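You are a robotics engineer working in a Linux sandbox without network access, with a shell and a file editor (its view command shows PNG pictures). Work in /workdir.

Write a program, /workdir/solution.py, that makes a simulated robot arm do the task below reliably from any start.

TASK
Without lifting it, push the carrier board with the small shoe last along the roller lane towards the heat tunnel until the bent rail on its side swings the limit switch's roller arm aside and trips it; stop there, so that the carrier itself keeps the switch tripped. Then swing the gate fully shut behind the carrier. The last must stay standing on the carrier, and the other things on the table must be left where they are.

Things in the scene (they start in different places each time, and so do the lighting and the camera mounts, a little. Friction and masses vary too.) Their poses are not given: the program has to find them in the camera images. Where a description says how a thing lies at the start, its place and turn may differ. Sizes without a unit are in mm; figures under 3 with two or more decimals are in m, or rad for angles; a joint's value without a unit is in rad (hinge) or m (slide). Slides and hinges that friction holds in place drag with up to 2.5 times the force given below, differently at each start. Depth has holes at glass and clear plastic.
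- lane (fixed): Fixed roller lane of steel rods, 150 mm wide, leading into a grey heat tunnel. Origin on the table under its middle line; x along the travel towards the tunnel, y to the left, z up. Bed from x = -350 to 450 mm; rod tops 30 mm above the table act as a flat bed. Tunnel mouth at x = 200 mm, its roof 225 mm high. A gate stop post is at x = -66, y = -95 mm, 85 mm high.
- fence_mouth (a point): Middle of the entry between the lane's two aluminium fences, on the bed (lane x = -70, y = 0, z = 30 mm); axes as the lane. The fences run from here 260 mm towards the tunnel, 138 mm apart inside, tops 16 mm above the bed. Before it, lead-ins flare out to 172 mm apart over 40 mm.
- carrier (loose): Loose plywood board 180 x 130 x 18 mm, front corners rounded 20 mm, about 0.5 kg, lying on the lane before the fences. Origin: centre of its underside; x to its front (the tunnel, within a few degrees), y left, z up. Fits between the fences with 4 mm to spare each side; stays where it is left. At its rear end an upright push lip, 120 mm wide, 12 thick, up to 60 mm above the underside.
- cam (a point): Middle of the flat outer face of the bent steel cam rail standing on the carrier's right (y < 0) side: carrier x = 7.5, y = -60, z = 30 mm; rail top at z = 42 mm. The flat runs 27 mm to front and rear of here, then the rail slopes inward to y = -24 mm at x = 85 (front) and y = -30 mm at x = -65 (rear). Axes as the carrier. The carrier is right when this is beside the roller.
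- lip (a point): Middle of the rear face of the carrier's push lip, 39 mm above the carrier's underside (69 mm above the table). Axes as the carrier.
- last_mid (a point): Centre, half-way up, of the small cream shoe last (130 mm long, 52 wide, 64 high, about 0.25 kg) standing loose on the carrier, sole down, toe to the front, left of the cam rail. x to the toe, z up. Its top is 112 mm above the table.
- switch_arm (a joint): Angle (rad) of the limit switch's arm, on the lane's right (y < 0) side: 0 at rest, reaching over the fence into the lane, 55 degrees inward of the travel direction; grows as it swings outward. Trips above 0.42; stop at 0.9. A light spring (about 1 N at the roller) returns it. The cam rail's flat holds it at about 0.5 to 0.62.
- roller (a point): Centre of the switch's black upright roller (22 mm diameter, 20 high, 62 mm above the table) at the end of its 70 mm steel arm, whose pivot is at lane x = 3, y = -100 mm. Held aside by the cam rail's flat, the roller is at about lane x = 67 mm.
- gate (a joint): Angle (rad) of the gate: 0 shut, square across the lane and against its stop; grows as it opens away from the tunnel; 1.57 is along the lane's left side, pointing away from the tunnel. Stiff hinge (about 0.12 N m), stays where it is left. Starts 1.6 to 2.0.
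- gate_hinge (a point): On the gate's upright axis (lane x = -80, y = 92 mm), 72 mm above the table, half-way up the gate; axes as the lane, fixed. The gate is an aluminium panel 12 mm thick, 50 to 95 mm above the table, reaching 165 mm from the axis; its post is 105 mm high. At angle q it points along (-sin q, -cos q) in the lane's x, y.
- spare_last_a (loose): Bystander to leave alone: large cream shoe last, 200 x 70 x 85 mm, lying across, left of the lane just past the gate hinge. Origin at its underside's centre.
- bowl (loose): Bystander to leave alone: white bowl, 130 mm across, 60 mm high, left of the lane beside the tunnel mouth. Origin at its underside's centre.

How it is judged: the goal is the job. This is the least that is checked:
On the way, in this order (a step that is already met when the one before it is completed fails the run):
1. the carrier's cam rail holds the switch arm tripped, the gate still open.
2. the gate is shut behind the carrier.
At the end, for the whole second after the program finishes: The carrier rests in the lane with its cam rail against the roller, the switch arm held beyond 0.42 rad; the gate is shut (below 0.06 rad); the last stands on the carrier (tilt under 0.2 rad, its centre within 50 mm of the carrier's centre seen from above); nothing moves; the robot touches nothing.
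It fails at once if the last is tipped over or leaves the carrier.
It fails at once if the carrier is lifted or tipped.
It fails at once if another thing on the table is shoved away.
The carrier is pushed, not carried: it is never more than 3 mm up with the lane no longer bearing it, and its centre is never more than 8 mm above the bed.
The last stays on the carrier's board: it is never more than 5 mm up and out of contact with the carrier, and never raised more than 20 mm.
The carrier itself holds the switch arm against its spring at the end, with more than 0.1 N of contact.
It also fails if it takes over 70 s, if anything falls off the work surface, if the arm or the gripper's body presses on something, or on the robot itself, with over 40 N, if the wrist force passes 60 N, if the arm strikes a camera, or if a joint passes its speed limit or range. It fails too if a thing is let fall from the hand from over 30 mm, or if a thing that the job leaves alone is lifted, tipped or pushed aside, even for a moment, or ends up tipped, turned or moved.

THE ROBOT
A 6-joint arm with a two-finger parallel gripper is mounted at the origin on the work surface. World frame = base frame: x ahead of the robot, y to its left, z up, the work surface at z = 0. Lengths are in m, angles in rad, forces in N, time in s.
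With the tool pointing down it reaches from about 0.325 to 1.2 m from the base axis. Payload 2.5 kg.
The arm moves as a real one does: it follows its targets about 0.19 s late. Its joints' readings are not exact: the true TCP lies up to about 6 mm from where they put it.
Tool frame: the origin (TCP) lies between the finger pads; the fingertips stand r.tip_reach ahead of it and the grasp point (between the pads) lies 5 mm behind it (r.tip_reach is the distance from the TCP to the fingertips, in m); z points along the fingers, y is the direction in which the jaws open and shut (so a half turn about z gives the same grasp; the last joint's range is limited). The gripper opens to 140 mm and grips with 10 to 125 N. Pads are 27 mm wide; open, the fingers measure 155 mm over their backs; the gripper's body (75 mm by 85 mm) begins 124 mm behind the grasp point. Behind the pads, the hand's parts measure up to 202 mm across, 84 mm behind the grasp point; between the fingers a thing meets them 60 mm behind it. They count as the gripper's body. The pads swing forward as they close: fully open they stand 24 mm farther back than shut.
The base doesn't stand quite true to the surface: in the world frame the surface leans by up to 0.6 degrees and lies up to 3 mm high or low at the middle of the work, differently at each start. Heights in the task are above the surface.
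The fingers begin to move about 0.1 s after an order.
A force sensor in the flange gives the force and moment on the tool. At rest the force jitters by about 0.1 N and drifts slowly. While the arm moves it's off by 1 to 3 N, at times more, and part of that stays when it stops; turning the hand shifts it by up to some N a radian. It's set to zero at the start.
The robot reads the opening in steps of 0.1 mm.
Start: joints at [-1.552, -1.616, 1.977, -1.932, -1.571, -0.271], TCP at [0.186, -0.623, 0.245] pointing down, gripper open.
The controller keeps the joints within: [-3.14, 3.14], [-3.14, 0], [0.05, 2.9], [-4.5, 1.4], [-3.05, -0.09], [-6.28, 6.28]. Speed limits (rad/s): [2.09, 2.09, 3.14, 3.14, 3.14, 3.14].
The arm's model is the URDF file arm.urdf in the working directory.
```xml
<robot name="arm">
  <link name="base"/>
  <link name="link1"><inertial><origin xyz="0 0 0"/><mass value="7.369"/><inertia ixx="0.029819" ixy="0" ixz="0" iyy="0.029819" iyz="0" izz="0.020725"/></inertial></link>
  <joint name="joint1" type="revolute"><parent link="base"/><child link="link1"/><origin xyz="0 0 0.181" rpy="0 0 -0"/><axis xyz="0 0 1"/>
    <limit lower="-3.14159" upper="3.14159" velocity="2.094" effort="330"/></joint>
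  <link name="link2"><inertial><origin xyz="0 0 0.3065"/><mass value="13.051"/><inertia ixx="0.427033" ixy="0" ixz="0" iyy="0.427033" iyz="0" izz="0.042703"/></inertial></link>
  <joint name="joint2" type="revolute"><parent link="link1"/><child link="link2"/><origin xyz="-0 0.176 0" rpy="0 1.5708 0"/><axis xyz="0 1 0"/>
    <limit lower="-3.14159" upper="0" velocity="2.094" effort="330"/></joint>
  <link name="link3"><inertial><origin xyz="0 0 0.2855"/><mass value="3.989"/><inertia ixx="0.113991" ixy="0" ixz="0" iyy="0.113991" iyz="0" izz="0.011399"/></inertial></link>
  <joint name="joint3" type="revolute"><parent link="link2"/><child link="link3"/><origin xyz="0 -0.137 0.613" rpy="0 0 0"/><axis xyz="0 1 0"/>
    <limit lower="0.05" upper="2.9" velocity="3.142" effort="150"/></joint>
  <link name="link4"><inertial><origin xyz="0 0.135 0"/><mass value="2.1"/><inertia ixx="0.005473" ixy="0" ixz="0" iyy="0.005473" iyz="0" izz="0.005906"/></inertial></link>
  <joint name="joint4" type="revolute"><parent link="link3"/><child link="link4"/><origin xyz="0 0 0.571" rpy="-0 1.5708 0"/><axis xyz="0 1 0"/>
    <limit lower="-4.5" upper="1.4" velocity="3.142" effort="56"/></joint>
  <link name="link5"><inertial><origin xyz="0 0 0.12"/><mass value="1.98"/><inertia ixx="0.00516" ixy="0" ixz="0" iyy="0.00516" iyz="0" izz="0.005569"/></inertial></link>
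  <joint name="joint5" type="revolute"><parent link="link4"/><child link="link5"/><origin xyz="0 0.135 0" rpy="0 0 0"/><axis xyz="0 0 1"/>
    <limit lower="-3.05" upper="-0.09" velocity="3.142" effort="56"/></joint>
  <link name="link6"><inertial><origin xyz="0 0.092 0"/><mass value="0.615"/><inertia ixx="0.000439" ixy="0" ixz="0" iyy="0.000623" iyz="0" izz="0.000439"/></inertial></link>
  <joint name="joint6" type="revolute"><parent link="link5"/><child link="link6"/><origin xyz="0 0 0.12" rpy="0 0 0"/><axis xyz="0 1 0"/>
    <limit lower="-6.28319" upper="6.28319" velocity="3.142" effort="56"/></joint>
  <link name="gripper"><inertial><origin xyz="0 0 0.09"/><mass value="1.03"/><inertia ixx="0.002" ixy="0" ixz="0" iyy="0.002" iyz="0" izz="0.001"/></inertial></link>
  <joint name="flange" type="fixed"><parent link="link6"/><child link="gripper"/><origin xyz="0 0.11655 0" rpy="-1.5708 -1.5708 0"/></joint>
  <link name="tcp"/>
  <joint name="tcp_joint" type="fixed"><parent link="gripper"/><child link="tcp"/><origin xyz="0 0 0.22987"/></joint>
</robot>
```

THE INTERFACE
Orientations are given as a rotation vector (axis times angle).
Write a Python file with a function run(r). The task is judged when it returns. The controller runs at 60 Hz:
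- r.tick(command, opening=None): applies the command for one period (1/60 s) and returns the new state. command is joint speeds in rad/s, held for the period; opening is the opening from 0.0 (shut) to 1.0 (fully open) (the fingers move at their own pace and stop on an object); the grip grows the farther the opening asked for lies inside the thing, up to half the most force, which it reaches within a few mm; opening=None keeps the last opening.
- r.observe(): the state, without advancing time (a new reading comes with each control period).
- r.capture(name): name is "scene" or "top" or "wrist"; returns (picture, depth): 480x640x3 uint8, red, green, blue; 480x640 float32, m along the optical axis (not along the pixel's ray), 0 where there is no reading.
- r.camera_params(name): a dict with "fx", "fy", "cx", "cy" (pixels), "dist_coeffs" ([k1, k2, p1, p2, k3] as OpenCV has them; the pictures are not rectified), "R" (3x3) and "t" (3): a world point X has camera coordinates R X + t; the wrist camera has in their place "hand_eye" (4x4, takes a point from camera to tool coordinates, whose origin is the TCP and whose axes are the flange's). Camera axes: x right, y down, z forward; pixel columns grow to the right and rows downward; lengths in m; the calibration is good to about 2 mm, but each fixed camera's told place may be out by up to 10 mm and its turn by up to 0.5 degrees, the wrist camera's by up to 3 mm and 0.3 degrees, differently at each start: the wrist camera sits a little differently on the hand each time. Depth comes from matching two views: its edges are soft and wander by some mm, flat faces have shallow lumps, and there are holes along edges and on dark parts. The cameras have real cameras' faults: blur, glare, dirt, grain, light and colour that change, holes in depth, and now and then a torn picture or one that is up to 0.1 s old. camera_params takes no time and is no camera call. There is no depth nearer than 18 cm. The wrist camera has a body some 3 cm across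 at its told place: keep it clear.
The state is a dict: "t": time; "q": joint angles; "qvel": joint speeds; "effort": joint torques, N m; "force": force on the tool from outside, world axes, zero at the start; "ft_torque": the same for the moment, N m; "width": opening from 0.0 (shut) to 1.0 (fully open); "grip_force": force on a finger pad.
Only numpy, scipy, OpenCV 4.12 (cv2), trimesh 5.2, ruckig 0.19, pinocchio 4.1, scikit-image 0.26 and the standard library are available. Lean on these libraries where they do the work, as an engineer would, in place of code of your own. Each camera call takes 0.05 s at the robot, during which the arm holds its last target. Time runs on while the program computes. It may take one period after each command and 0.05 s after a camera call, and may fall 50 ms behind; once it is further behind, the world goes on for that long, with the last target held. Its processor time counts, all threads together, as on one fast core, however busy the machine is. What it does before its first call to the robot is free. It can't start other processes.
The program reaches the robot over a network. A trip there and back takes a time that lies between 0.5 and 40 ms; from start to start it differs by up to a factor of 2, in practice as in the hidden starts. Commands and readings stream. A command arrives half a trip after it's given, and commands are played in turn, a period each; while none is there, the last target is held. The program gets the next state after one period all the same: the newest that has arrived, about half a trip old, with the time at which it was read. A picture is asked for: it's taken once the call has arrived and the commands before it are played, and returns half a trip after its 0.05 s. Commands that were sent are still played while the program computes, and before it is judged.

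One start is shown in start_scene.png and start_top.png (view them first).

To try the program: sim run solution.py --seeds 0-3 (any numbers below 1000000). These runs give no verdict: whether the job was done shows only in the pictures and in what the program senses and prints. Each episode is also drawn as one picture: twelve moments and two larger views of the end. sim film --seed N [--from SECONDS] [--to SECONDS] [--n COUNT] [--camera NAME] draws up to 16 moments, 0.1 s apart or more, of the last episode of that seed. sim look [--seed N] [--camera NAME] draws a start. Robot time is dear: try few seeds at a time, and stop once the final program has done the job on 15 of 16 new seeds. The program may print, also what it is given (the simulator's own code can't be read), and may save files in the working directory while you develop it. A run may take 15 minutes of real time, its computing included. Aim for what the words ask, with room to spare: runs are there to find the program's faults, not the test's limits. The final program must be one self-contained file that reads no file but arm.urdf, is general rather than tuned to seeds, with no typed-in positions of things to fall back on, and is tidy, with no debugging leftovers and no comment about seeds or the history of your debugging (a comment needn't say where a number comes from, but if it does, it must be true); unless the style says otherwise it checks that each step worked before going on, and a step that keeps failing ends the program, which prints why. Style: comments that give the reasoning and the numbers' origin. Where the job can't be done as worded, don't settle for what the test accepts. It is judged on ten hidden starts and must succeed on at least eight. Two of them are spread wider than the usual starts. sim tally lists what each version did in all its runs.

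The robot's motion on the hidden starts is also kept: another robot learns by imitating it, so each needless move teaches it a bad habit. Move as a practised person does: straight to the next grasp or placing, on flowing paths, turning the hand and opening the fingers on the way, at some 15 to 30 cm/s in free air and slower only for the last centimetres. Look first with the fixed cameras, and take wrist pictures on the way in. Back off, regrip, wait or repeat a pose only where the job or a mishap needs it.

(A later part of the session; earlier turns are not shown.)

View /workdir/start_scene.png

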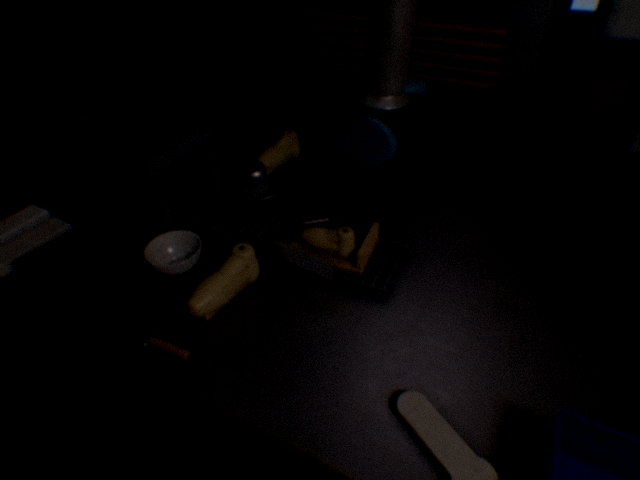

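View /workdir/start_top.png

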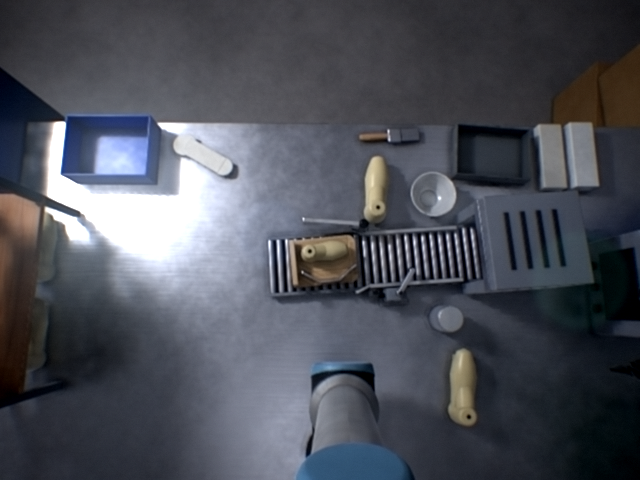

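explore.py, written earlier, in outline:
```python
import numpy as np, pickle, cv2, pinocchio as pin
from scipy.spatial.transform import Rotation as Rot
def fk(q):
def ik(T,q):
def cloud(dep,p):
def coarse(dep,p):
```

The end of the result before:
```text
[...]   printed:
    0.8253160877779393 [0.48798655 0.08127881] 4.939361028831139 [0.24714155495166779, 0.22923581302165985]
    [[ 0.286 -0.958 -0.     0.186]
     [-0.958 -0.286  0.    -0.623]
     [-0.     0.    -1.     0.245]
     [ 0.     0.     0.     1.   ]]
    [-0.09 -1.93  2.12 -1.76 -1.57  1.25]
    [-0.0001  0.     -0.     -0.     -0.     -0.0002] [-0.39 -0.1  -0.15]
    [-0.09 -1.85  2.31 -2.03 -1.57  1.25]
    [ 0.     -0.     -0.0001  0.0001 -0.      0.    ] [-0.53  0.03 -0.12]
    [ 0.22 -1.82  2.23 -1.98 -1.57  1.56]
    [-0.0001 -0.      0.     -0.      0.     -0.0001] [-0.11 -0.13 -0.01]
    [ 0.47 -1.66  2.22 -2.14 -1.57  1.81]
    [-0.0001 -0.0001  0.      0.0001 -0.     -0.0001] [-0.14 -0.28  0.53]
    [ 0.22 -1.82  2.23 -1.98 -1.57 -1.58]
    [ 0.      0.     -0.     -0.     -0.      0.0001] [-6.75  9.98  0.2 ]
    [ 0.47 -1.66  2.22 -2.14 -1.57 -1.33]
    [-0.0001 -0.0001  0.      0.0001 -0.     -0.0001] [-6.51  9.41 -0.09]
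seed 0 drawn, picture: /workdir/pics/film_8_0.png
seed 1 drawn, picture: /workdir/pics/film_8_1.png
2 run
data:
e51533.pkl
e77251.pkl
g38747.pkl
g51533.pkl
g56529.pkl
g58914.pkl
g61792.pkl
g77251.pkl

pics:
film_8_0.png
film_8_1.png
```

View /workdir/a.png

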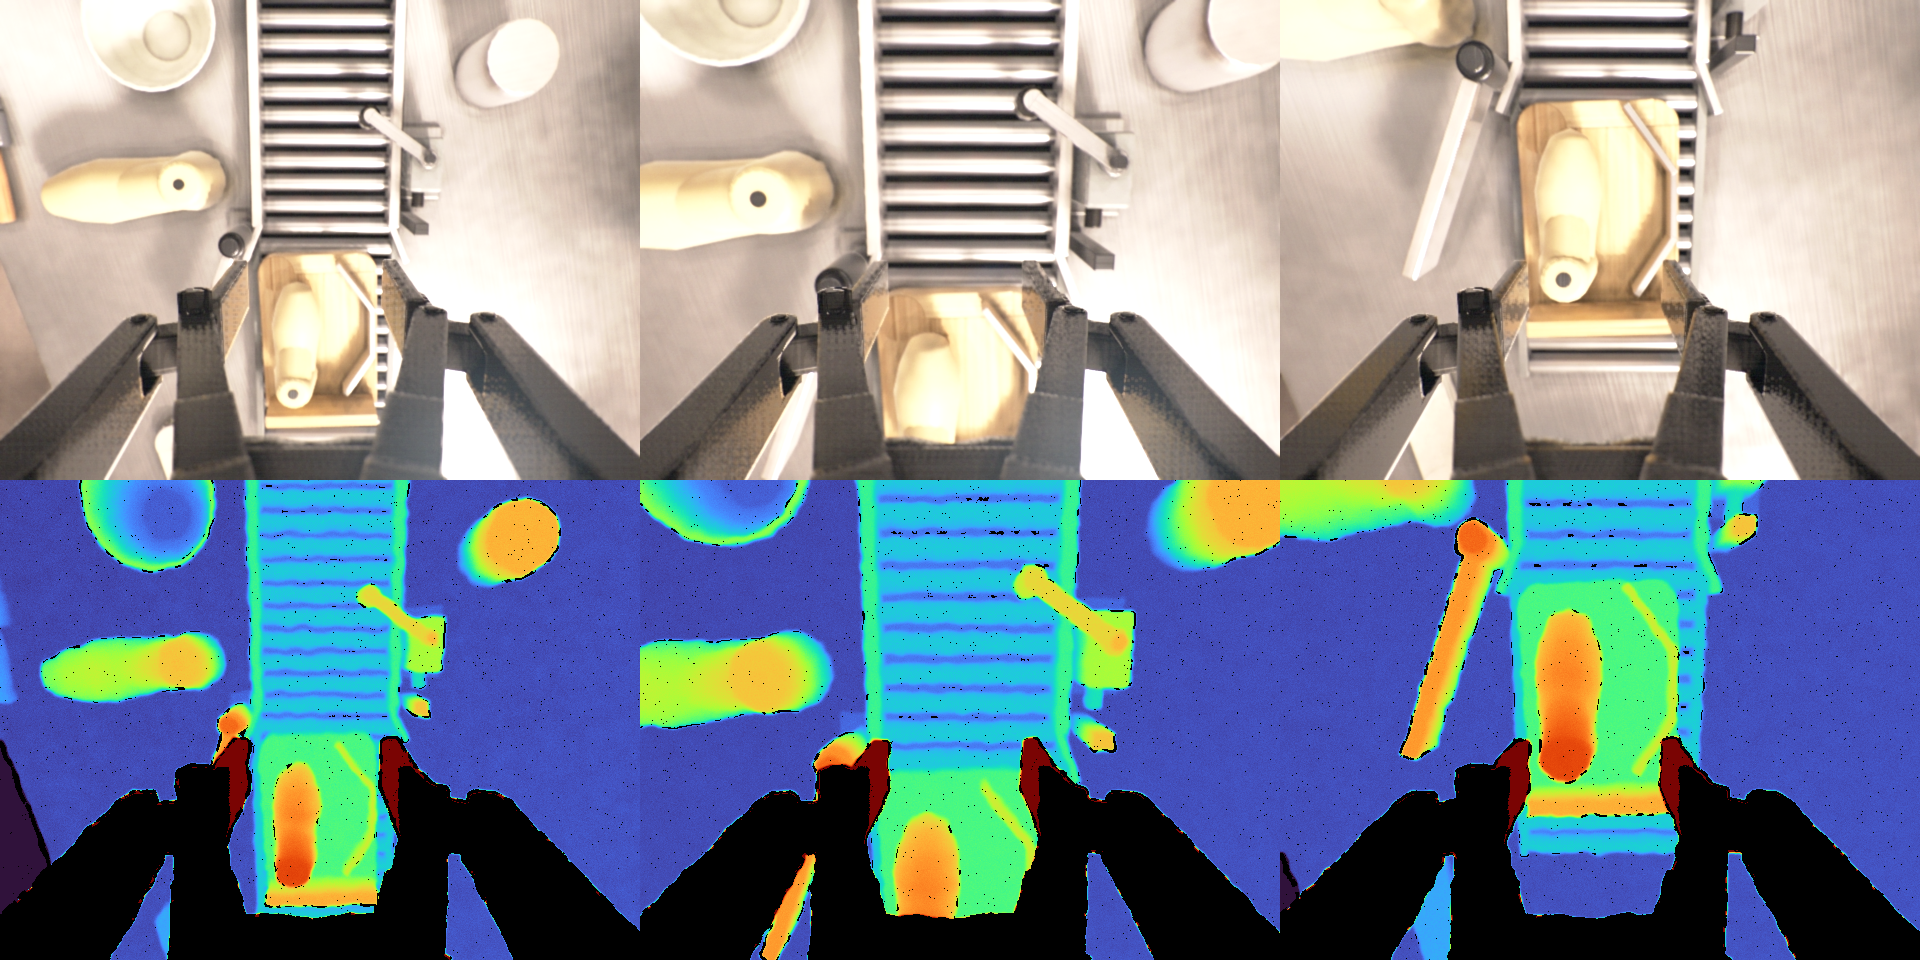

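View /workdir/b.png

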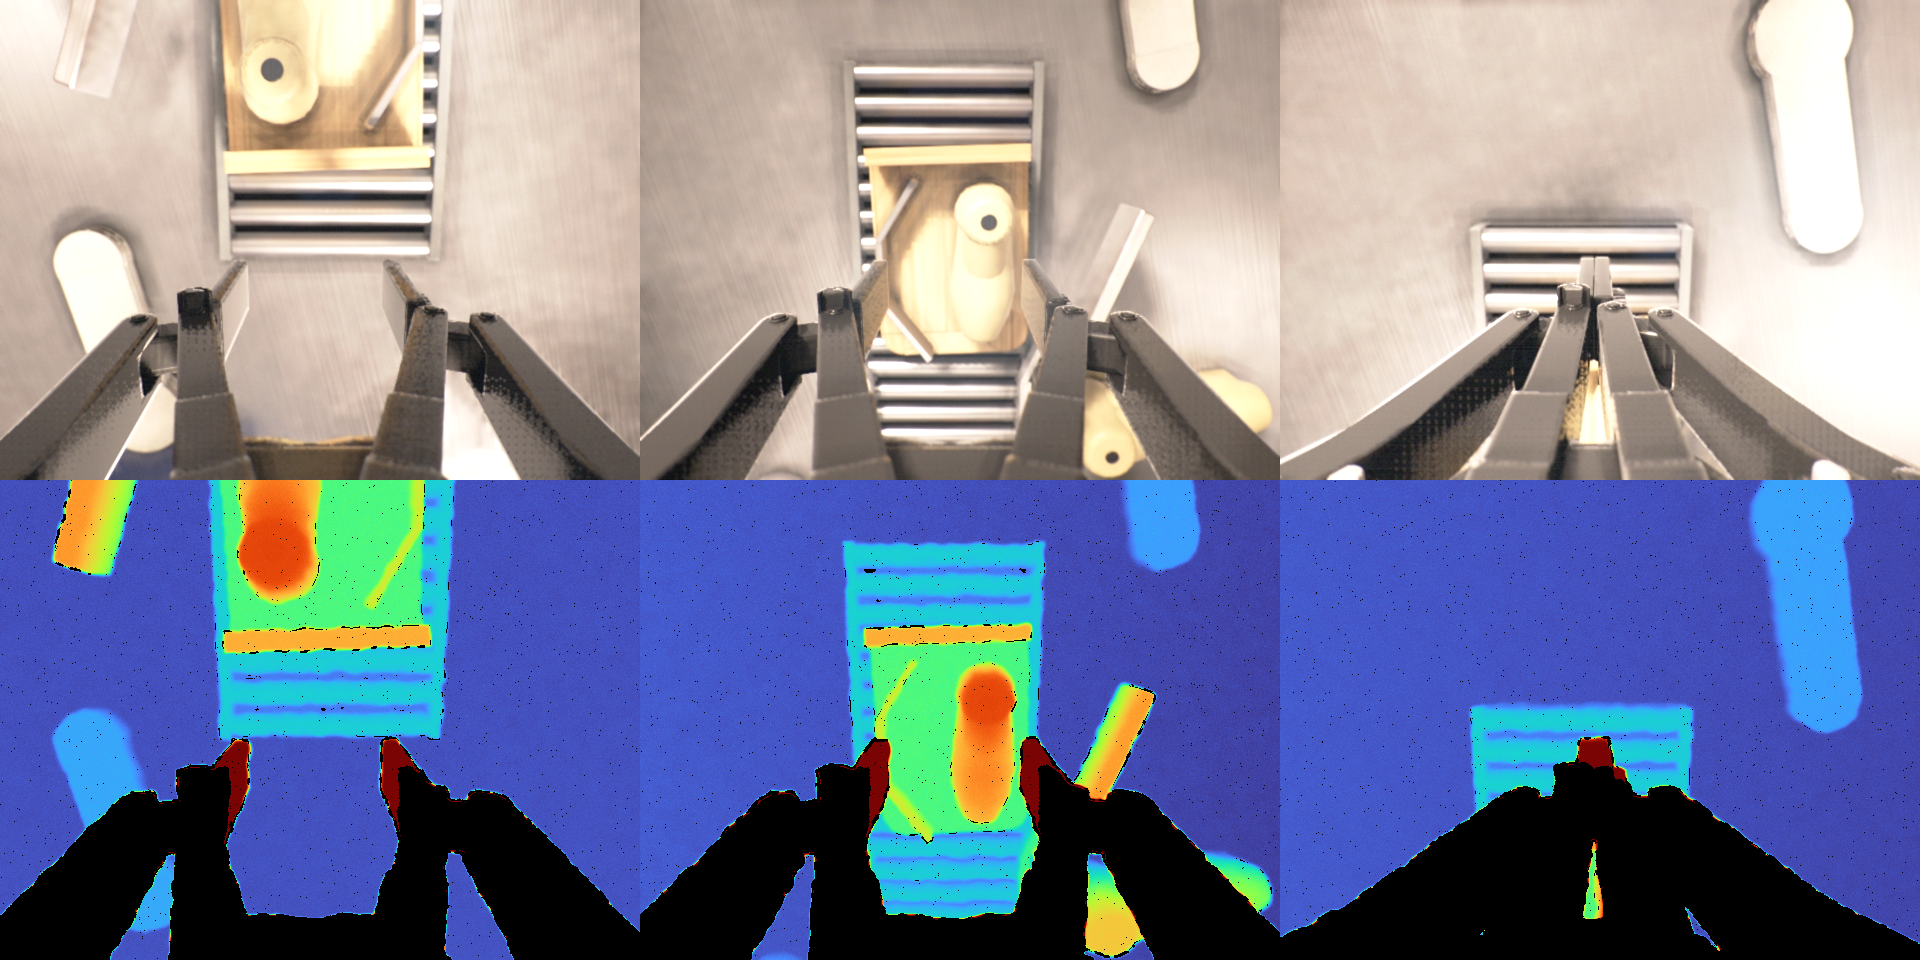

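```bash
cd /workdir; cat > v3.py <<'E'
from explore import *
import glob,sys
out=[]
for f in sorted(glob.glob('data/e*')):
  d=pickle.load(open(f,'rb'));o,y=d['lane'];H=np.full((320,640),-1.)
  for T,ims in d['w'][:4]:
    im,dep=ims[0];C=T@d['wrist_p']['hand_eye'];X=(cloud(dep,d['wrist_p'])@C[:3,:3].T+C[:3,3])[(dep>.245)]
    R=np.array([[np.cos(y),-np.sin(y)],[np.sin(y),np.cos(y)]]);p=(X[:,:2]-o)@R*1000
    z0=np.median(X[X[:,2]<.012,2]);print(z0)
    i=np.round(170-p[:,1]).astype(int);j=np.round(p[:,0]+400).astype(int);k=(i>=0)&(i<320)&(j>=0)&(j<640)
    np.maximum.at(H,(i[k],j[k]),X[k,2]-z0)
  h=cv2.applyColorMap(np.clip((H+.005)/.125*255,0,255).astype('u1'),cv2.COLORMAP_TURBO);h[H<-.5]=0
  h=cv2.resize(h,None,fx=2.5,fy=2.5,interpolation=0)
  for x in range(-400,240,50):cv2.line(h,(int((x+400)*2.5),0),(int((x+400)*2.5),799),(255,255,255),1);cv2.putText(h,str(x),(int((x+400)*2.5)+2,12),0,.45,(255,255,255))
  for x in range(-150,170,50):cv2.line(h,(0,int((170-x)*2.5)),(1599,int((170-x)*2.5)),(255,255,255),1);cv2.putText(h,str(x),(2,int((170-x)*2.5)-2),0,.45,(255,255,255))
  out.append(h);np.save(f'data/H{len(out)}',H)
cv2.imwrite('a.png',np.vstack(out))
E
python v3.py
```

View /workdir/a.png

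View /workdir/pics/film_8_0.png

```text
0.0023872141122987522
0.0023485753257970754
0.0028520859601515736
0.0032106106813009627
0.002178588265867587
0.00189835917792322
0.0015018984876877806
0.0007129798346995897
```

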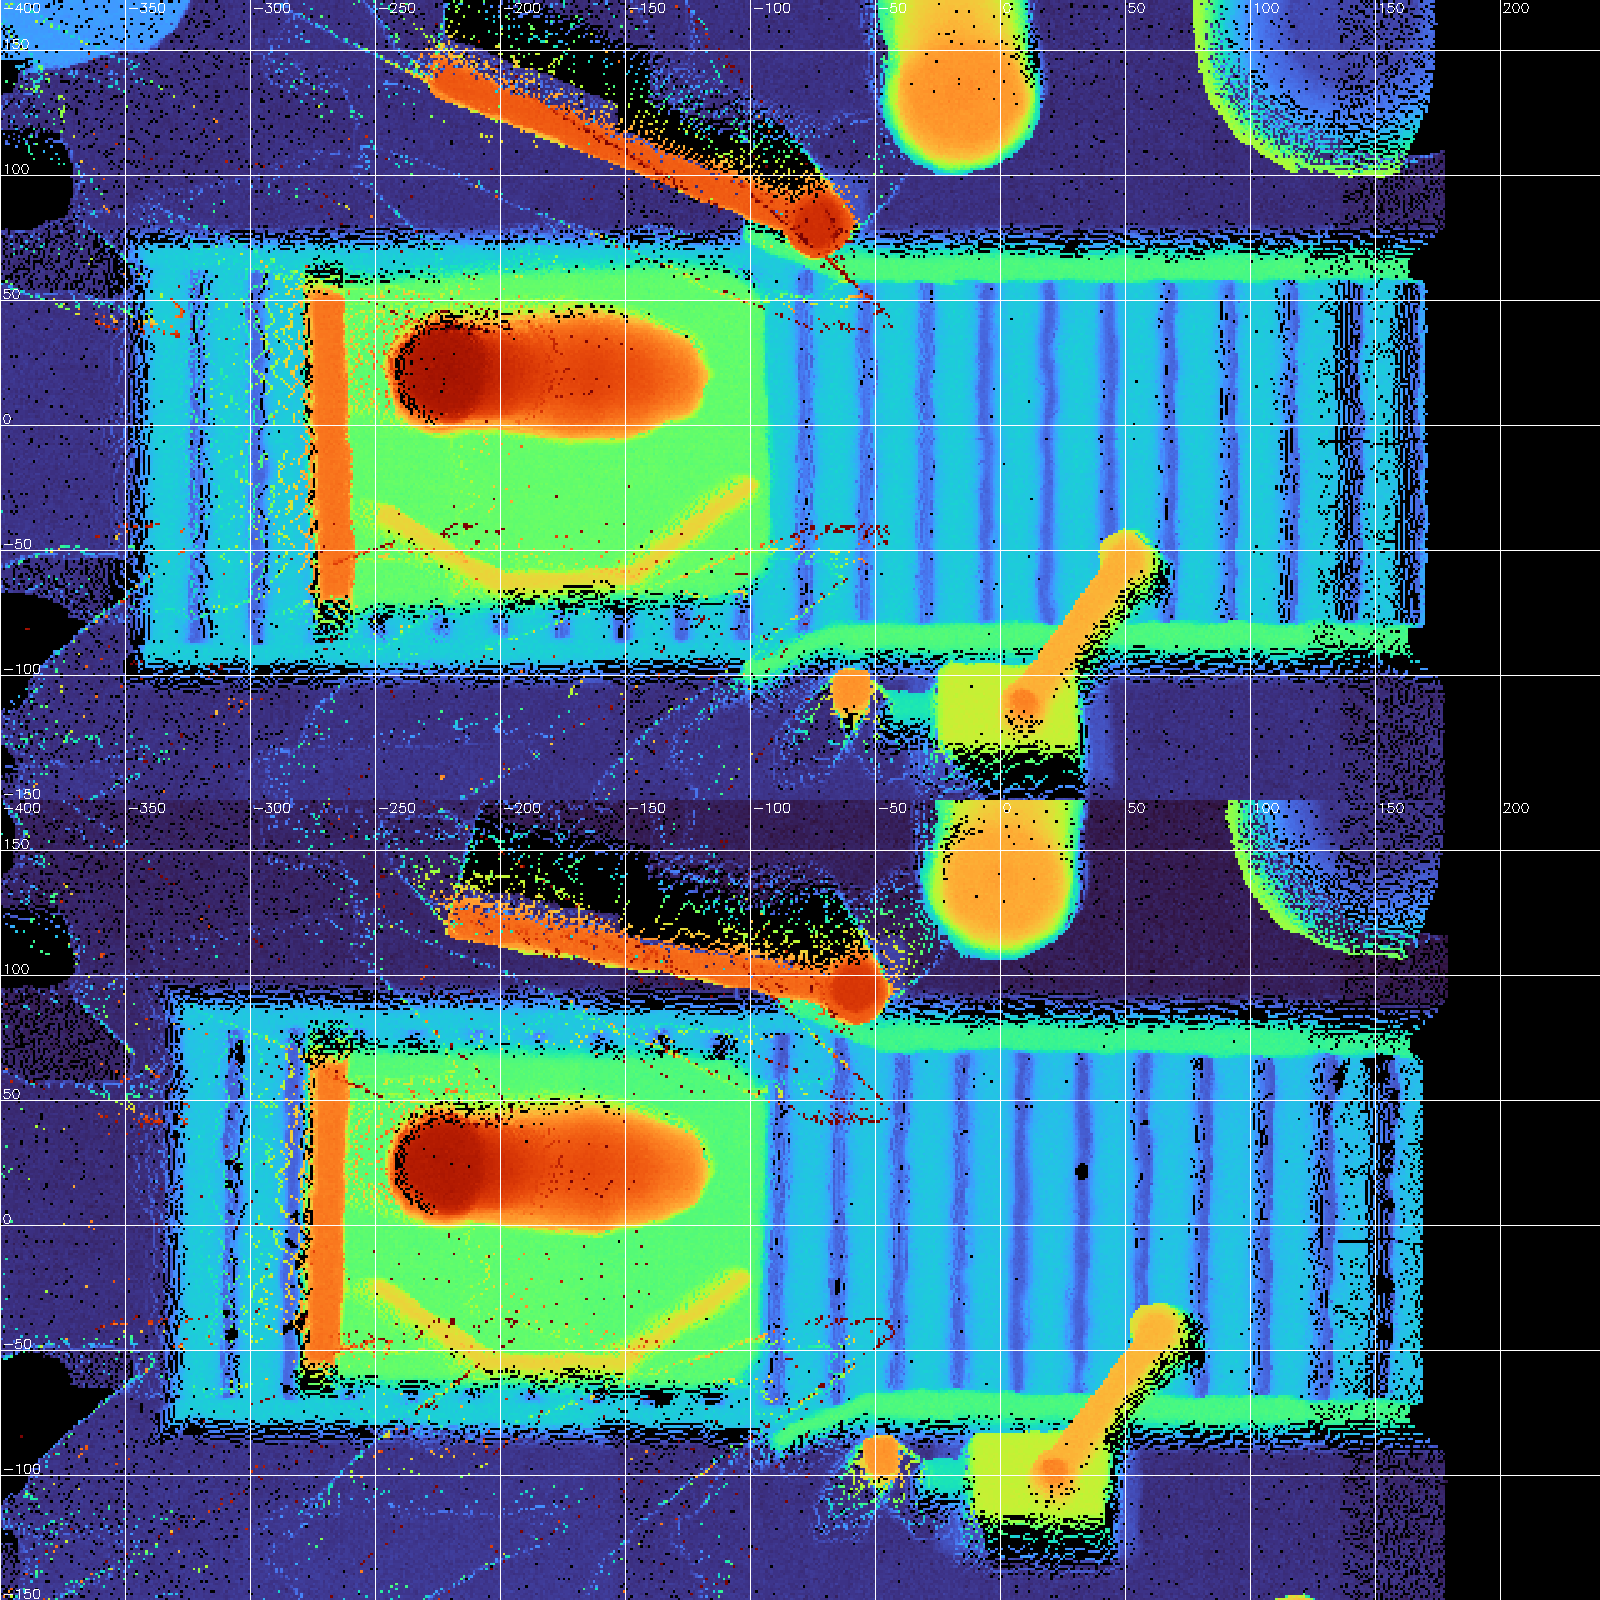

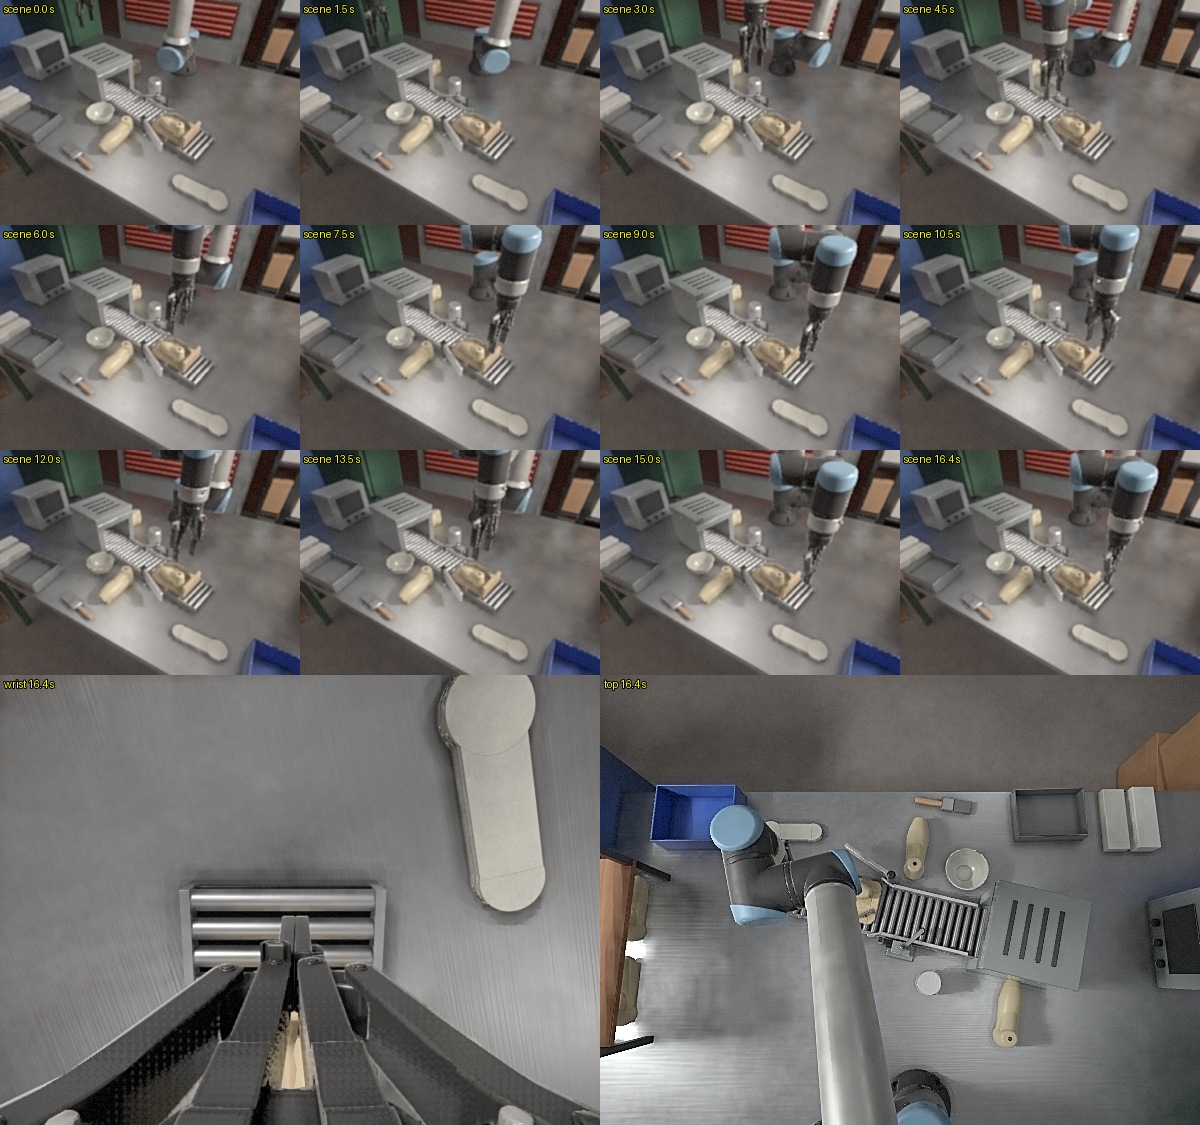

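```bash
cd /workdir; cat > solution.py <<'E'
"""Push the carrier along the lane until its cam trips the switch, then shut the gate.

The lane, carrier, gate and switch arm are modelled as boxes and fitted to depth pictures.
The top camera gives the rough layout, a wrist picture on the way in the exact one, and a
wrist picture after each step checks it. The hand points down and faces along the lane
throughout, with its camera on the tunnel side.

Lengths are in m. Sizes come from the task description unless marked "measured", which
means read off depth pictures of the part.
"""
import time
from dataclasses import dataclass, replace

import cv2
import numpy as np
import pinocchio as pin
from scipy.interpolate import BSpline
from scipy.ndimage import map_coordinates

MM = 1e-3
DT = 1 / 60

# Places in the lane's frame.
BED_TOP = 30 * MM
FENCE_MOUTH_X = -70 * MM
HINGE = np.array([-80, 92, 0]) * MM
SWITCH_PIVOT = np.array([3, -100, 0]) * MM
SWITCH_REST = np.radians(55)
CARRIER_GOAL_X = (67 - 7.5) * MM    # the middle of the cam's flat is then beside the roller
CARRIER_HALF_LENGTH = 90 * MM
GATE_HALF_THICKNESS = 6 * MM

# What counts as done.
CARRIER_TOLERANCE = 12 * MM         # under half of the 27 mm that the flat runs each way
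SWITCH_TRIPPED = 0.44               # trips at 0.42; the rest is for the measurement's error
GATE_SHUT = 0.03                    # half of the 0.06 allowed
ATTEMPTS = 3

# The hand.
PAD_HALF_WIDTH = 13.5 * MM
PAD_THICKNESS = 7.5 * MM            # (155 over the fingers' backs - 140 opening) / 2
PUSH_OPENING = 0.5                  # two contacts 70 mm apart keep the carrier from slewing
PUSH_HEIGHT = 68 * MM               # TCP; tips near 58 mm: over the fences (46), below the lip's top (90)
GATE_TIP_HEIGHT = 70 * MM           # about the middle of the panel (50 to 95)
GATE_RADIUS = 135 * MM              # a long lever, yet 30 mm short of the panel's end

# Speeds (m/s) and acceleration (m/s^2).
FREE_SPEED = 0.28
LOOK_SPEED = 0.18
PUSH_SPEED = 0.11
SWING_SPEED = 0.16
TOUCH_SPEED = 0.04
SEAT_SPEED = 0.012
ACCELERATION = 0.5

# Forces (N).
JAM_FORCE = 22.0                    # well over the sliding drag, well under the 40 N limit
SIDE_FORCE_BAND = 4.0               # above the sensor's 1 to 3 N error in motion
STOP_FORCE = 3.0                    # rise over the hinge's drag that means the gate is home


class Failure(Exception):
    """A step that could not be made to work."""


# ------------------------------------------------------------------ geometry

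def planar(x=0.0, y=0.0, z=0.0, yaw=0.0):
    c, s = np.cos(yaw), np.sin(yaw)
    return np.array([[c, -s, 0, x], [s, c, 0, y], [0, 0, 1, z], [0, 0, 0, 1.0]])


def apply(pose, points):
    return np.asarray(points) @ pose[:3, :3].T + pose[:3, 3]


def local(pose, points):
    return (np.asarray(points) - pose[:3, 3]) @ pose[:3, :3]


def yaw_of(pose):
    return np.arctan2(pose[1, 0], pose[0, 0])


def wrap(angle):
    return (angle + np.pi) % (2 * np.pi) - np.pi


def smoothstep(x):
    x = np.clip(x, 0, 1)
    return x * x * (3 - 2 * x)


def gate_pose(angle):
    return planar(*HINGE, yaw=-np.pi / 2 - angle)


def switch_pose(angle):
    return planar(*SWITCH_PIVOT, yaw=SWITCH_REST - angle)


# -------------------------------------------------------------------- models

def bar(start, end, width, bottom, top):
    """An upright box, given in mm by its centre line seen from above: (pose, half sizes)."""
    start, end = np.array(start) * MM, np.array(end) * MM
    along = end - start
    pose = planar(*(start + end) / 2, (bottom + top) / 2 * MM, np.arctan2(along[1], along[0]))
    return pose, np.array([np.linalg.norm(along), width * MM, (top - bottom) * MM]) / 2


class Solid:
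    """A union of boxes, tabulated as a signed distance field.

    The top faces of the `marks` are later looked up in the picture to tell whether a fit is
    true; the `bulk` boxes only take part in the fit.
    """

    def __init__(self, marks, bulk=(), cell=1.5 * MM, margin=20 * MM):
        boxes = [*marks, *bulk]
        signs = np.array(np.meshgrid([-1, 1], [-1, 1], [-1, 1])).reshape(3, -1).T
        corners = np.vstack([apply(pose, signs * half) for pose, half in boxes])
        self.low, self.high = corners.min(0) - margin, corners.max(0) + margin
        self.cell = cell
        x, y, z = np.meshgrid(*[np.arange(a, b, cell, dtype=np.float32)
                                for a, b in zip(self.low, self.high)], indexing="ij", sparse=True)
        self.field = np.full((x.size, y.size, z.size), np.inf, np.float32)
        for pose, half in boxes:
            dx, dy, dz = x - pose[0, 3], y - pose[1, 3], z - pose[2, 3]
            u = abs(pose[0, 0] * dx + pose[1, 0] * dy) - half[0]
            v = abs(pose[0, 1] * dx + pose[1, 1] * dy) - half[1]
            w = abs(dz) - half[2]
            outside = np.sqrt(u.clip(0) ** 2 + v.clip(0) ** 2 + w.clip(0) ** 2)
            inside = np.maximum(np.maximum(u, v), w).clip(max=0)
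            np.minimum(self.field, outside + inside, out=self.field)
        self.probes = np.array([apply(pose, [s, 0, half[2]]) for pose, half in marks
                                for s in np.arange(4 * MM - half[0], half[0] - 3 * MM, 4 * MM)])

    def distance(self, points, order=1):
        cells = (points.reshape(-1, 3) - self.low).T / self.cell
        return map_coordinates(self.field, cells, order=order, cval=1.0).reshape(points.shape[:-1])

    def covers(self, points):
        return ((points > self.low) & (points < self.high)).all(-1)


# Measured: the fences' thickness, the posts' sections, the switch housing, the bed's outer
# width, the tunnel's width and the mean height (28 mm) at which the round rods are seen.
LANE = Solid(
    marks=[bar((-70, 74), (190, 74), 10, 0, 46), bar((-70, -74), (190, -74), 10, 0, 46),
           bar((-110, 90), (-70, 74), 8, 30, 46), bar((-110, -90), (-70, -74), 8, 30, 46),
           bar((-92, 92), (-68, 92), 24, 0, 105), bar((-74, -95), (-58, -95), 16, 0, 85),
           bar((-31, -103), (25, -103), 34, 0, 66),
           bar((-350, 80), (-110, 80), 10, 0, 30), bar((-350, -80), (-110, -80), 10, 0, 30)],
    bulk=[bar((-400, 0), (470, 0), 300, -40, 0), bar((-350, 0), (450, 0), 170, -10, 28),
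          bar((200, 0), (450, 0), 230, 190, 225),
          bar((200, 105), (450, 105), 20, 0, 225), bar((200, -105), (450, -105), 20, 0, 225)],
    cell=2.5 * MM, margin=10 * MM)
# Measured: the cam rail's thickness.
CARRIER = Solid(
    marks=[bar((-84, -60), (-84, 60), 12, 0, 60), bar((-60, -12), (75, -12), 10, 0, 18)],
    bulk=[bar((-90, 0), (78, 0), 130, -10, 18), bar((-90, 0), (90, 0), 106, -10, 18),
          bar((-19.5, -58), (34.5, -58), 4, 0, 42), bar((34.5, -58), (85, -22), 4, 0, 42),
          bar((-65, -28), (-19.5, -58), 4, 0, 42)])
GATE = Solid(marks=[bar((20, 0), (165, 0), 12, 50, 95)])
# Measured: the arm's section; it lies on top of the roller.
SWITCH_ARM = Solid(marks=[bar((15, 0), (72, 0), 12, 72, 78)],
                   bulk=[bar((60, 0), (80, 0), 20, 52, 73)])


# ---------------------------------------------------------------- perception
# The fitting functions are generators: they yield every few ms of work, so that the arm
# can be kept moving while they run.

def finish(job):
    """Run a fitting generator to its end and return its result."""
    try:
        while True:
            next(job)
    except StopIteration as done:
        return done.value


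def thin(points, count):
    return points[np.linspace(0, len(points) - 1, min(count, len(points))).astype(int)]


class Camera:
    def __init__(self, params, stride, noise):
        self.matrix = np.array([[params["fx"], 0, params["cx"]],
                                [0, params["fy"], params["cy"]], [0, 0, 1]])
        self.distortion = np.asarray(params["dist_coeffs"], float)
        self.stride, self.noise = stride, noise
        pixels = np.dstack(np.meshgrid(np.arange(0, 640.0, stride), np.arange(0, 480.0, stride)))
        rays = cv2.undistortPoints(pixels.reshape(-1, 1, 2), self.matrix, self.distortion)
        self.rays = np.c_[rays[:, 0], np.ones(len(rays))]


class View:
    """One depth picture, with the camera's pose in the world when it was taken."""

    def __init__(self, camera, depth, pose):
        self.camera, self.depth, self.pose = camera, depth, pose
        ranges = depth[::camera.stride, ::camera.stride].ravel()
        self.points = apply(pose, camera.rays[ranges > 0] * ranges[ranges > 0, None])

    def confirms(self, solid, pose):
        """Is the solid's top seen at this pose, and hardly anywhere seen through?"""
        probes = local(self.pose, apply(pose, solid.probes))
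        pixels = cv2.projectPoints(probes, np.zeros(3), np.zeros(3),
                                   self.camera.matrix, self.camera.distortion)[0][:, 0]
        seen = map_coordinates(self.depth, pixels.T[::-1], order=0)
        excess = (seen - probes[:, 2])[seen > 0]
        tolerance = 4 * self.camera.noise
        agree, through = np.sum(abs(excess) < tolerance), np.sum(excess > tolerance)
        return agree >= 6 and agree > 2 * through


def best_match(solid, points, poses, scale):
    """The pose, out of those given, that puts the most points on the solid."""
    scores = []
    for first in range(0, len(poses), 40):
        batch = np.array(poses[first:first + 40])
        moved = (points - batch[:, None, :3, 3]) @ batch[:, :3, :3]
        scores.extend(np.exp(-(solid.distance(moved, order=0) / scale) ** 2).sum(1))
        yield
    return poses[np.argmax(scores)]


def align(solid, points, pose, free, noise, reach=8 * MM, steps=12):
    """Refine the pose's `free` axes (x, y, z, roll, pitch, yaw) by robust Gauss-Newton steps.

    The band of points that count narrows from `reach` to the camera's noise, so that things
    that are not in the model drop out. The damping leaves axes that can't be seen alone.
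    """
    nudges = np.vstack([np.zeros(3), np.eye(3), -np.eye(3)]) * MM
    damping = np.diag([1, 1, 1, 0.01, 0.01, 0.01])[np.ix_(free, free)]
    for scale in np.geomspace(reach, noise, steps):
        inner = local(pose, points)
        d = solid.distance(inner + nudges[:, None])
        normals = ((d[1:4] - d[4:]) / (2 * MM)).T
        weights = (d.max(0) < 1) / (1 + (d[0] / scale) ** 2) ** 2
        jacobian = np.c_[normals, np.cross(inner, normals)][:, free]
        weighted = jacobian.T * weights
        twist = np.zeros(6)
        twist[free] = np.linalg.solve(weighted @ jacobian + damping, weighted @ d[0])
        pose = pose @ pin.exp6(twist).homogeneous
        yield
    return pose


def table_heights(points):
    """Heights over the table, whose plane is refitted to an ever thinner layer of points."""
    design = np.c_[points[:, :2], np.ones(len(points))]
    plane = np.zeros(3)
    for band in (0.03, 0.012, 0.006):
        near = abs(points[:, 2] - design @ plane) < band
        plane = np.linalg.lstsq(design[near], points[near, 2], rcond=None)[0]
    return points[:, 2] - design @ plane, plane


def search_lane(view):
    """The lane's rough pose: where a patch at the roof's height has a low strip leading to it."""
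    cell, size = 8 * MM, 220
    heights, plane = table_heights(view.points)
    centre = np.median(view.points[abs(heights) < 0.01, :2], axis=0)
    edges = (np.arange(size + 1) - size / 2) * cell
    layers = []
    for low, high in ((0.210, 0.240), (0.015, 0.115)):
        x, y = (view.points[(heights > low) & (heights < high), :2] - centre).T
        layers.append(np.histogram2d(y, x, (edges, edges))[0] > 0)
    layers = np.dstack(layers).astype(np.float32)

    def share(layer, x_from, x_to, width):
        """For each place of the lane's origin, how much of this rectangle the layer fills."""
        mean = cv2.blur(layer, (round((x_to - x_from) / cell), round(width / cell)))
        return np.roll(mean, -round((x_from + x_to) / 2 / cell), axis=1)

    found = []
    middle = (size - 1) / 2
    for degrees in range(0, 360, 4):
        turn = cv2.getRotationMatrix2D((middle, middle), degrees, 1)
        roof, low = cv2.split(cv2.warpAffine(layers, turn, (size, size)))
        score = share(roof, 0.2, 0.45, 0.23) * share(low, -0.35, 0.15, 0.17)
        _, peak, _, place = cv2.minMaxLoc(score)
        found.append((peak, np.radians(degrees), place))
    _, yaw, place = max(found)
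    x, y = centre + planar(yaw=yaw)[:2, :2] @ (np.array(place) - middle) * cell
    return planar(x, y, plane @ [x, y, 1], yaw)


@dataclass
class Scene:
    """The lane's pose in the world, and its moving parts relative to it (None if not seen)."""
    lane: np.ndarray
    carrier: np.ndarray | None
    gate: float | None
    switch: float | None
    load_top: float | None

    @property
    def lip(self):
        """The middle of the carrier's rear face, in the lane's frame."""
        return apply(self.carrier, [-CARRIER_HALF_LENGTH, 0, 0])


def fit_lane(view, guess, spread):
    """The lane's pose, searched for up to `spread` along and across it from the guess."""
    noise = view.camera.noise
    points = view.points[LANE.covers(local(guess, view.points))]
    if len(points) < 500:
        return None
    yield
    # The height comes first, as the search below tells the parts apart by it.
    heights = local(guess, points)[:, 2]
    guess = guess @ planar(z=np.percentile(heights, 10) + noise)
    heights = local(guess, points)[:, 2]
    raised = thin(points[heights > 38 * MM], 500)
    shifts = np.arange(-spread, spread + MM, 5 * MM)
    pose = yield from best_match(
        LANE, np.vstack([raised, thin(points, 300)]),
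        [guess @ planar(x, y) for x in shifts for y in shifts], 5 * MM)
    near = LANE.distance(local(pose, points), order=0) < 15 * MM
    sample = np.vstack([thin(points[near & (heights > 38 * MM)], 1500), thin(points[near], 1500)])
    pose = yield from align(LANE, sample, pose, list(range(6)), noise)
    return pose if view.confirms(LANE, pose) else None


def fit_angle(view, lane, points, solid, pose_at, angles):
    """The angle of a hinged part, or None if it isn't seen."""
    pivot = pose_at(0)[:3, 3]
    points = points[(np.hypot(*(points - pivot)[:, :2].T) < solid.high[0])
                    & (abs(points[:, 2] - solid.probes[0, 2]) < 10 * MM)]
    pose = yield from best_match(solid, thin(points, 400), [pose_at(a) for a in angles], 3 * MM)
    pose = yield from align(solid, thin(points, 800), pose, [5], view.camera.noise, 4 * MM, 6)
    return wrap(yaw_of(pose_at(0)) - yaw_of(pose)) if view.confirms(solid, lane @ pose) else None


def fit_carrier(view, lane, points):
    """The carrier's pose in the lane, or None if it isn't seen."""
    points = points[(abs(points[:, 1]) < 95 * MM) & (points[:, 2] > 38 * MM) & (points[:, 2] < 95 * MM)]
    poses = [planar(x, y, BED_TOP) for x in np.arange(-280, 120, 6) * MM
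             for y in np.arange(-16, 17, 8) * MM]
    pose = yield from best_match(CARRIER, thin(points, 400), poses, 4 * MM)
    points = thin(points[CARRIER.covers(local(pose, points))], 3000)
    pose = yield from align(CARRIER, points, pose, [0, 1, 5], view.camera.noise)
    return pose if view.confirms(CARRIER, lane @ pose) else None


def fit_scene(view, guess, spread):
    """Everything that this picture shows, or None if the lane or the carrier isn't found."""
    lane = yield from fit_lane(view, guess, spread)
    if lane is None:
        return None
    points = local(lane, view.points)
    points = points[points[:, 2] > 35 * MM]
    points = points[LANE.distance(points) > 3 * MM]
    yield
    carrier = yield from fit_carrier(view, lane, points)
    if carrier is None:
        return None
    aboard = (abs(local(carrier, points)[:, :2]) < [CARRIER_HALF_LENGTH + 3 * MM, 62 * MM]).all(1)
    load_top = np.percentile(points[aboard, 2], 98) if aboard.any() else None
    gate = yield from fit_angle(view, lane, points[~aboard], GATE, gate_pose, np.arange(-0.1, 2.4, 0.025))
    switch = yield from fit_angle(view, lane, points, SWITCH_ARM, switch_pose, np.arange(-0.1, 1.0, 0.04))
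    return Scene(lane, carrier, gate, switch, load_top)
E
cat > t1.py <<'E'
import time;t=time.time()
from solution import *
print('import',time.time()-t)
import pickle,glob
def show(s):
    if s is None: return 'None'
    f=lambda v:'None' if v is None else round(float(v),3)
    return f"lane {(s.lane[:3,3]*1e3).round(1)} {np.degrees(yaw_of(s.lane)):.2f} tilt {np.degrees(s.lane[2,:2]).round(2)} car {(s.carrier[:2,3]*1e3).round(1)} {np.degrees(yaw_of(s.carrier)):.2f} gate {f(s.gate)} sw {f(s.switch)} top {f(s.load_top)}"
def timed_job(j):
    ts=[]
    try:
        while 1:
            t=time.process_time();next(j);ts.append(time.process_time()-t)
    except StopIteration as e: return e.value,f'[{sum(ts)*1e3:.0f}ms max {max(ts+[0])*1e3:.1f}]'
if __name__=='__main__':
 for f in sorted(glob.glob('data/[ge]*.pkl')):
    d=pickle.load(open(f,'rb'));p=d['top_p'];cam=Camera(p,2,3*MM);T=np.eye(4);T[:3,:3]=p['R'];T[:3,3]=p['t'];T=np.linalg.inv(T)
    print(f)
    for im,dep in d['top'][:2]:
        t=time.process_time();v=View(cam,dep,T);g=search_lane(v);t=time.process_time()-t
        s,tt=timed_job(fit_scene(v,g,.015));print(' top',(g[:3,3]*1e3).round(),round(np.degrees(yaw_of(g))),f'{t:.2f}',show(s),tt)
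    if 'w' in d:
        wc=Camera(d['wrist_p'],3,1.5*MM)
        for T,ims in d['w']:
          for im,dep in ims:
            s2,tt=timed_job(fit_scene(View(wc,dep,T@d['wrist_p']['hand_eye']),s.lane,.04));print('  w',show(s2),tt)
          he=d['wrist_p']['hand_eye'];P=View(Camera(d['wrist_p'],1,1),dep,he).points;P=P[(P[:,2]<.02)&(P[:,2]>-.03)&(abs(P[:,0])<.02)&(abs(P[:,1])<.05)]
          print('    tipz',np.percentile(P[:,2],[90,97]).round(4),'x',np.percentile(P[:,0],[50,90]).round(4))
E
OMP_NUM_THREADS=1 python t1.py
```

```text
import 2.26544451713562
data/e51533.pkl
 top [543.  21.   5.] -104 0.13 lane [542.1  14.9   4. ] -104.33 tilt [-0.35 -0.4 ] car [-192.2    6.4] 1.30 gate 1.873 sw 0.065 top 0.109 [112ms max 8.8]
 top [545.  21.   5.] -104 0.14 lane [542.8  15.3   4. ] -104.17 tilt [-0.34 -0.28] car [-189.8    6.1] 1.36 gate None sw 0.027 top 0.109 [135ms max 11.6]
  w lane [534.9  14.4   2. ] -104.69 tilt [-0.2  -0.04] car [-189.1    7.2] 2.27 gate None sw 0.042 top 0.112 [163ms max 11.9]
  w lane [534.9  14.6   2. ] -104.63 tilt [-0.19 -0.05] car [-188.8    7.7] 2.13 gate None sw 0.035 top 0.112 [162ms max 8.3]
    tipz [0.0017 0.0114] x [0.0048 0.0114]
  w lane [534.8  14.6   2. ] -104.39 tilt [-0.2  -0.04] car [-188.6    8.6] 1.39 gate 1.961 sw 0.029 top 0.099 [189ms max 10.0]
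  w lane [535.   14.7   2. ] -104.59 tilt [-0.22 -0.04] car [-188.7    7.8] 1.53 gate 1.954 sw 0.033 top 0.099 [182ms max 11.9]
    tipz [0.003  0.0132] x [0.0044 0.0112]
  w lane [534.2  12.9   2.3] -104.16 tilt [-0.17 -0.07] car [-190.7    8.4] 1.41 gate 1.951 sw None top 0.226 [180ms max 10.4]
  w lane [534.4  13.1   2.4] -103.95 tilt [-0.15 -0.04] car [-190.2    9.1] 1.25 gate 1.961 sw None top 0.226 [176ms max 9.7]
    tipz [0.0022 0.0119] x [0.0038 0.0113]
  w lane [533.4  22.5   2.6] -105.14 tilt [-0.13 -0.02] car [-181.2    6.9] 2.73 gate 1.964 sw None top 0.113 [139ms max 7.9]
  w lane [537.4  20.4   2.6] -103.81 tilt [-0.12 -0.02] car [-182.1    6.9] 1.43 gate 1.97 sw None top 0.113 [141ms max 8.7]
    tipz [0.0021 0.0111] x [0.0039 0.0112]
  w lane [535.1  12.5   3. ] -104.62 tilt [-0.02 -0.52] car [-185.5    7. ] 2.69 gate 1.956 sw None top 0.228 [148ms max 10.2]
  w lane [535.2  12.8   3.1] -104.73 tilt [ 0.01 -0.55] car [-185.1    6.8] 2.68 gate 1.955 sw None top 0.228 [159ms max 10.2]
    tipz [0.0022 0.0117] x [0.0038 0.0111]
  w None [64ms max 7.2]
  w None [71ms max 8.1]
    tipz [0.0047 0.0128] x [0.0112 0.0118]
data/e77251.pkl
 top [486.  82.  -4.] -76 0.12 lane [487.   78.5  -4.5] -76.70 tilt [-0.56 -0.55] car [-205.8    1.9] -0.72 gate None sw -0.007 top 0.112 [100ms max 8.8]
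 top [485.  84.  -4.] -76 0.12 lane [485.7  78.1  -4.5] -76.63 tilt [-0.52 -0.54] car [-207.7    1.2] -2.44 gate None sw -0.079 top 0.11 [111ms max 9.0]
  w lane [4.925e+02 6.400e+01 1.000e-01] -78.32 tilt [-0.12 -0.7 ] car [-204.2   -1. ] -0.21 gate None sw 0.025 top 0.112 [159ms max 10.6]
  w lane [4.93e+02 6.44e+01 1.00e-01] -78.06 tilt [-0.08 -0.72] car [-203.8   -0.5] -0.15 gate None sw 0.027 top 0.112 [159ms max 11.3]
    tipz [0.0017 0.0108] x [0.005  0.0115]
  w lane [493.4  64.5  -0. ] -78.20 tilt [-0.09 -0.63] car [-204.    -1.9] -0.79 gate None sw 0.04 top 0.099 [150ms max 10.0]
  w lane [493.2  64.2  -0. ] -77.95 tilt [-0.07 -0.65] car [-204.    -0.6] -0.84 gate None sw 0.039 top 0.099 [162ms max 8.5]
    tipz [0.0034 0.0133] x [0.0046 0.0113]
  w lane [4.944e+02 6.400e+01 3.000e-01] -76.18 tilt [-0.03 -0.7 ] car [-204.3    3.9] -2.60 gate 1.776 sw None top 0.229 [167ms max 10.0]
  w None [85ms max 10.0]
    tipz [0.0026 0.0115] x [0.0044 0.0114]
  w None [74ms max 10.2]
  w None [72ms max 10.4]
    tipz [0.0031 0.0124] x [0.0047 0.0116]
  w None [76ms max 11.0]
  w None [79ms max 8.9]
    tipz [0.0022 0.011 ] x [0.0045 0.0114]
  w None [63ms max 7.9]
  w None [61ms max 7.4]
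    tipz [0.0046 0.0124] x [0.0115 0.012 ]
data/g38747.pkl
 top [508. -94.   0.] -100 0.13 lane [ 5.087e+02 -9.610e+01  1.000e-01] -101.72 tilt [-0.46  0.27] car [-197.9    5.2] -2.91 gate None sw -0.023 top 0.111 [122ms max 10.0]
 top [508. -91.   1.] -100 0.12 lane [ 5.075e+02 -9.590e+01 -1.000e-01] -101.45 tilt [-0.4   0.19] car [-196.8    7.1] -3.65 gate None sw -0.034 top 0.109 [118ms max 8.9]
data/g51533.pkl
 top [543.  21.   5.] -104 0.10 lane [542.1  14.9   4. ] -104.33 tilt [-0.35 -0.4 ] car [-192.2    6.4] 1.30 gate 1.873 sw 0.065 top 0.109 [78ms max 7.0]
 top [545.  21.   5.] -104 0.09 lane [542.8  15.3   4. ] -104.17 tilt [-0.34 -0.28] car [-189.8    6.1] 1.36 gate None sw 0.027 top 0.109 [70ms max 5.9]
data/g56529.pkl
 top [ 516. -138.    4.] -88 0.09 lane [ 513.2 -144.     3.8] -87.97 tilt [0.11 0.3 ] car [-211.8   -1. ] -1.16 gate 1.731 sw -0.019 top 0.11 [76ms max 8.9]
 top [ 516. -140.    5.] -88 0.09 lane [ 514.3 -144.1    3.8] -87.50 tilt [0.15 0.16] car [-212.    -0.3] -1.29 gate 1.722 sw None top 0.11 [70ms max 7.4]
data/g58914.pkl
 top [505.  -4.   1.] -96 0.13 lane [ 5.088e+02 -1.110e+01  2.000e-01] -96.36 tilt [-0.67 -0.21] car [-2.104e+02 -2.000e-01] -3.07 gate None sw None top 0.109 [115ms max 8.9]
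 top [506.  -2.   1.] -96 0.13 lane [ 5.082e+02 -1.140e+01 -1.000e-01] -96.12 tilt [-0.63 -0.22] car [-210.3    1.4] -3.46 gate None sw -0.04 top 0.11 [106ms max 9.2]
data/g61792.pkl
 top [ 544. -108.   -6.] -104 0.12 None [75ms max 9.3]
 top [ 542. -109.   -6.] -104 0.12 lane [ 540.3 -117.2   -6.6] -102.64 tilt [ 0.22 -0.36] car [-198.7   -4.2] -2.42 gate None sw 0.063 top 0.11 [118ms max 9.8]
data/g77251.pkl
 top [486.  82.  -4.] -76 0.13 lane [487.   78.5  -4.5] -76.70 tilt [-0.56 -0.55] car [-205.8    1.9] -0.72 gate None sw -0.007 top 0.112 [108ms max 10.4]
 top [485.  84.  -4.] -76 0.13 lane [485.7  78.1  -4.5] -76.63 tilt [-0.52 -0.54] car [-207.7    1.2] -2.44 gate None sw -0.079 top 0.11 [116ms max 10.2]
```

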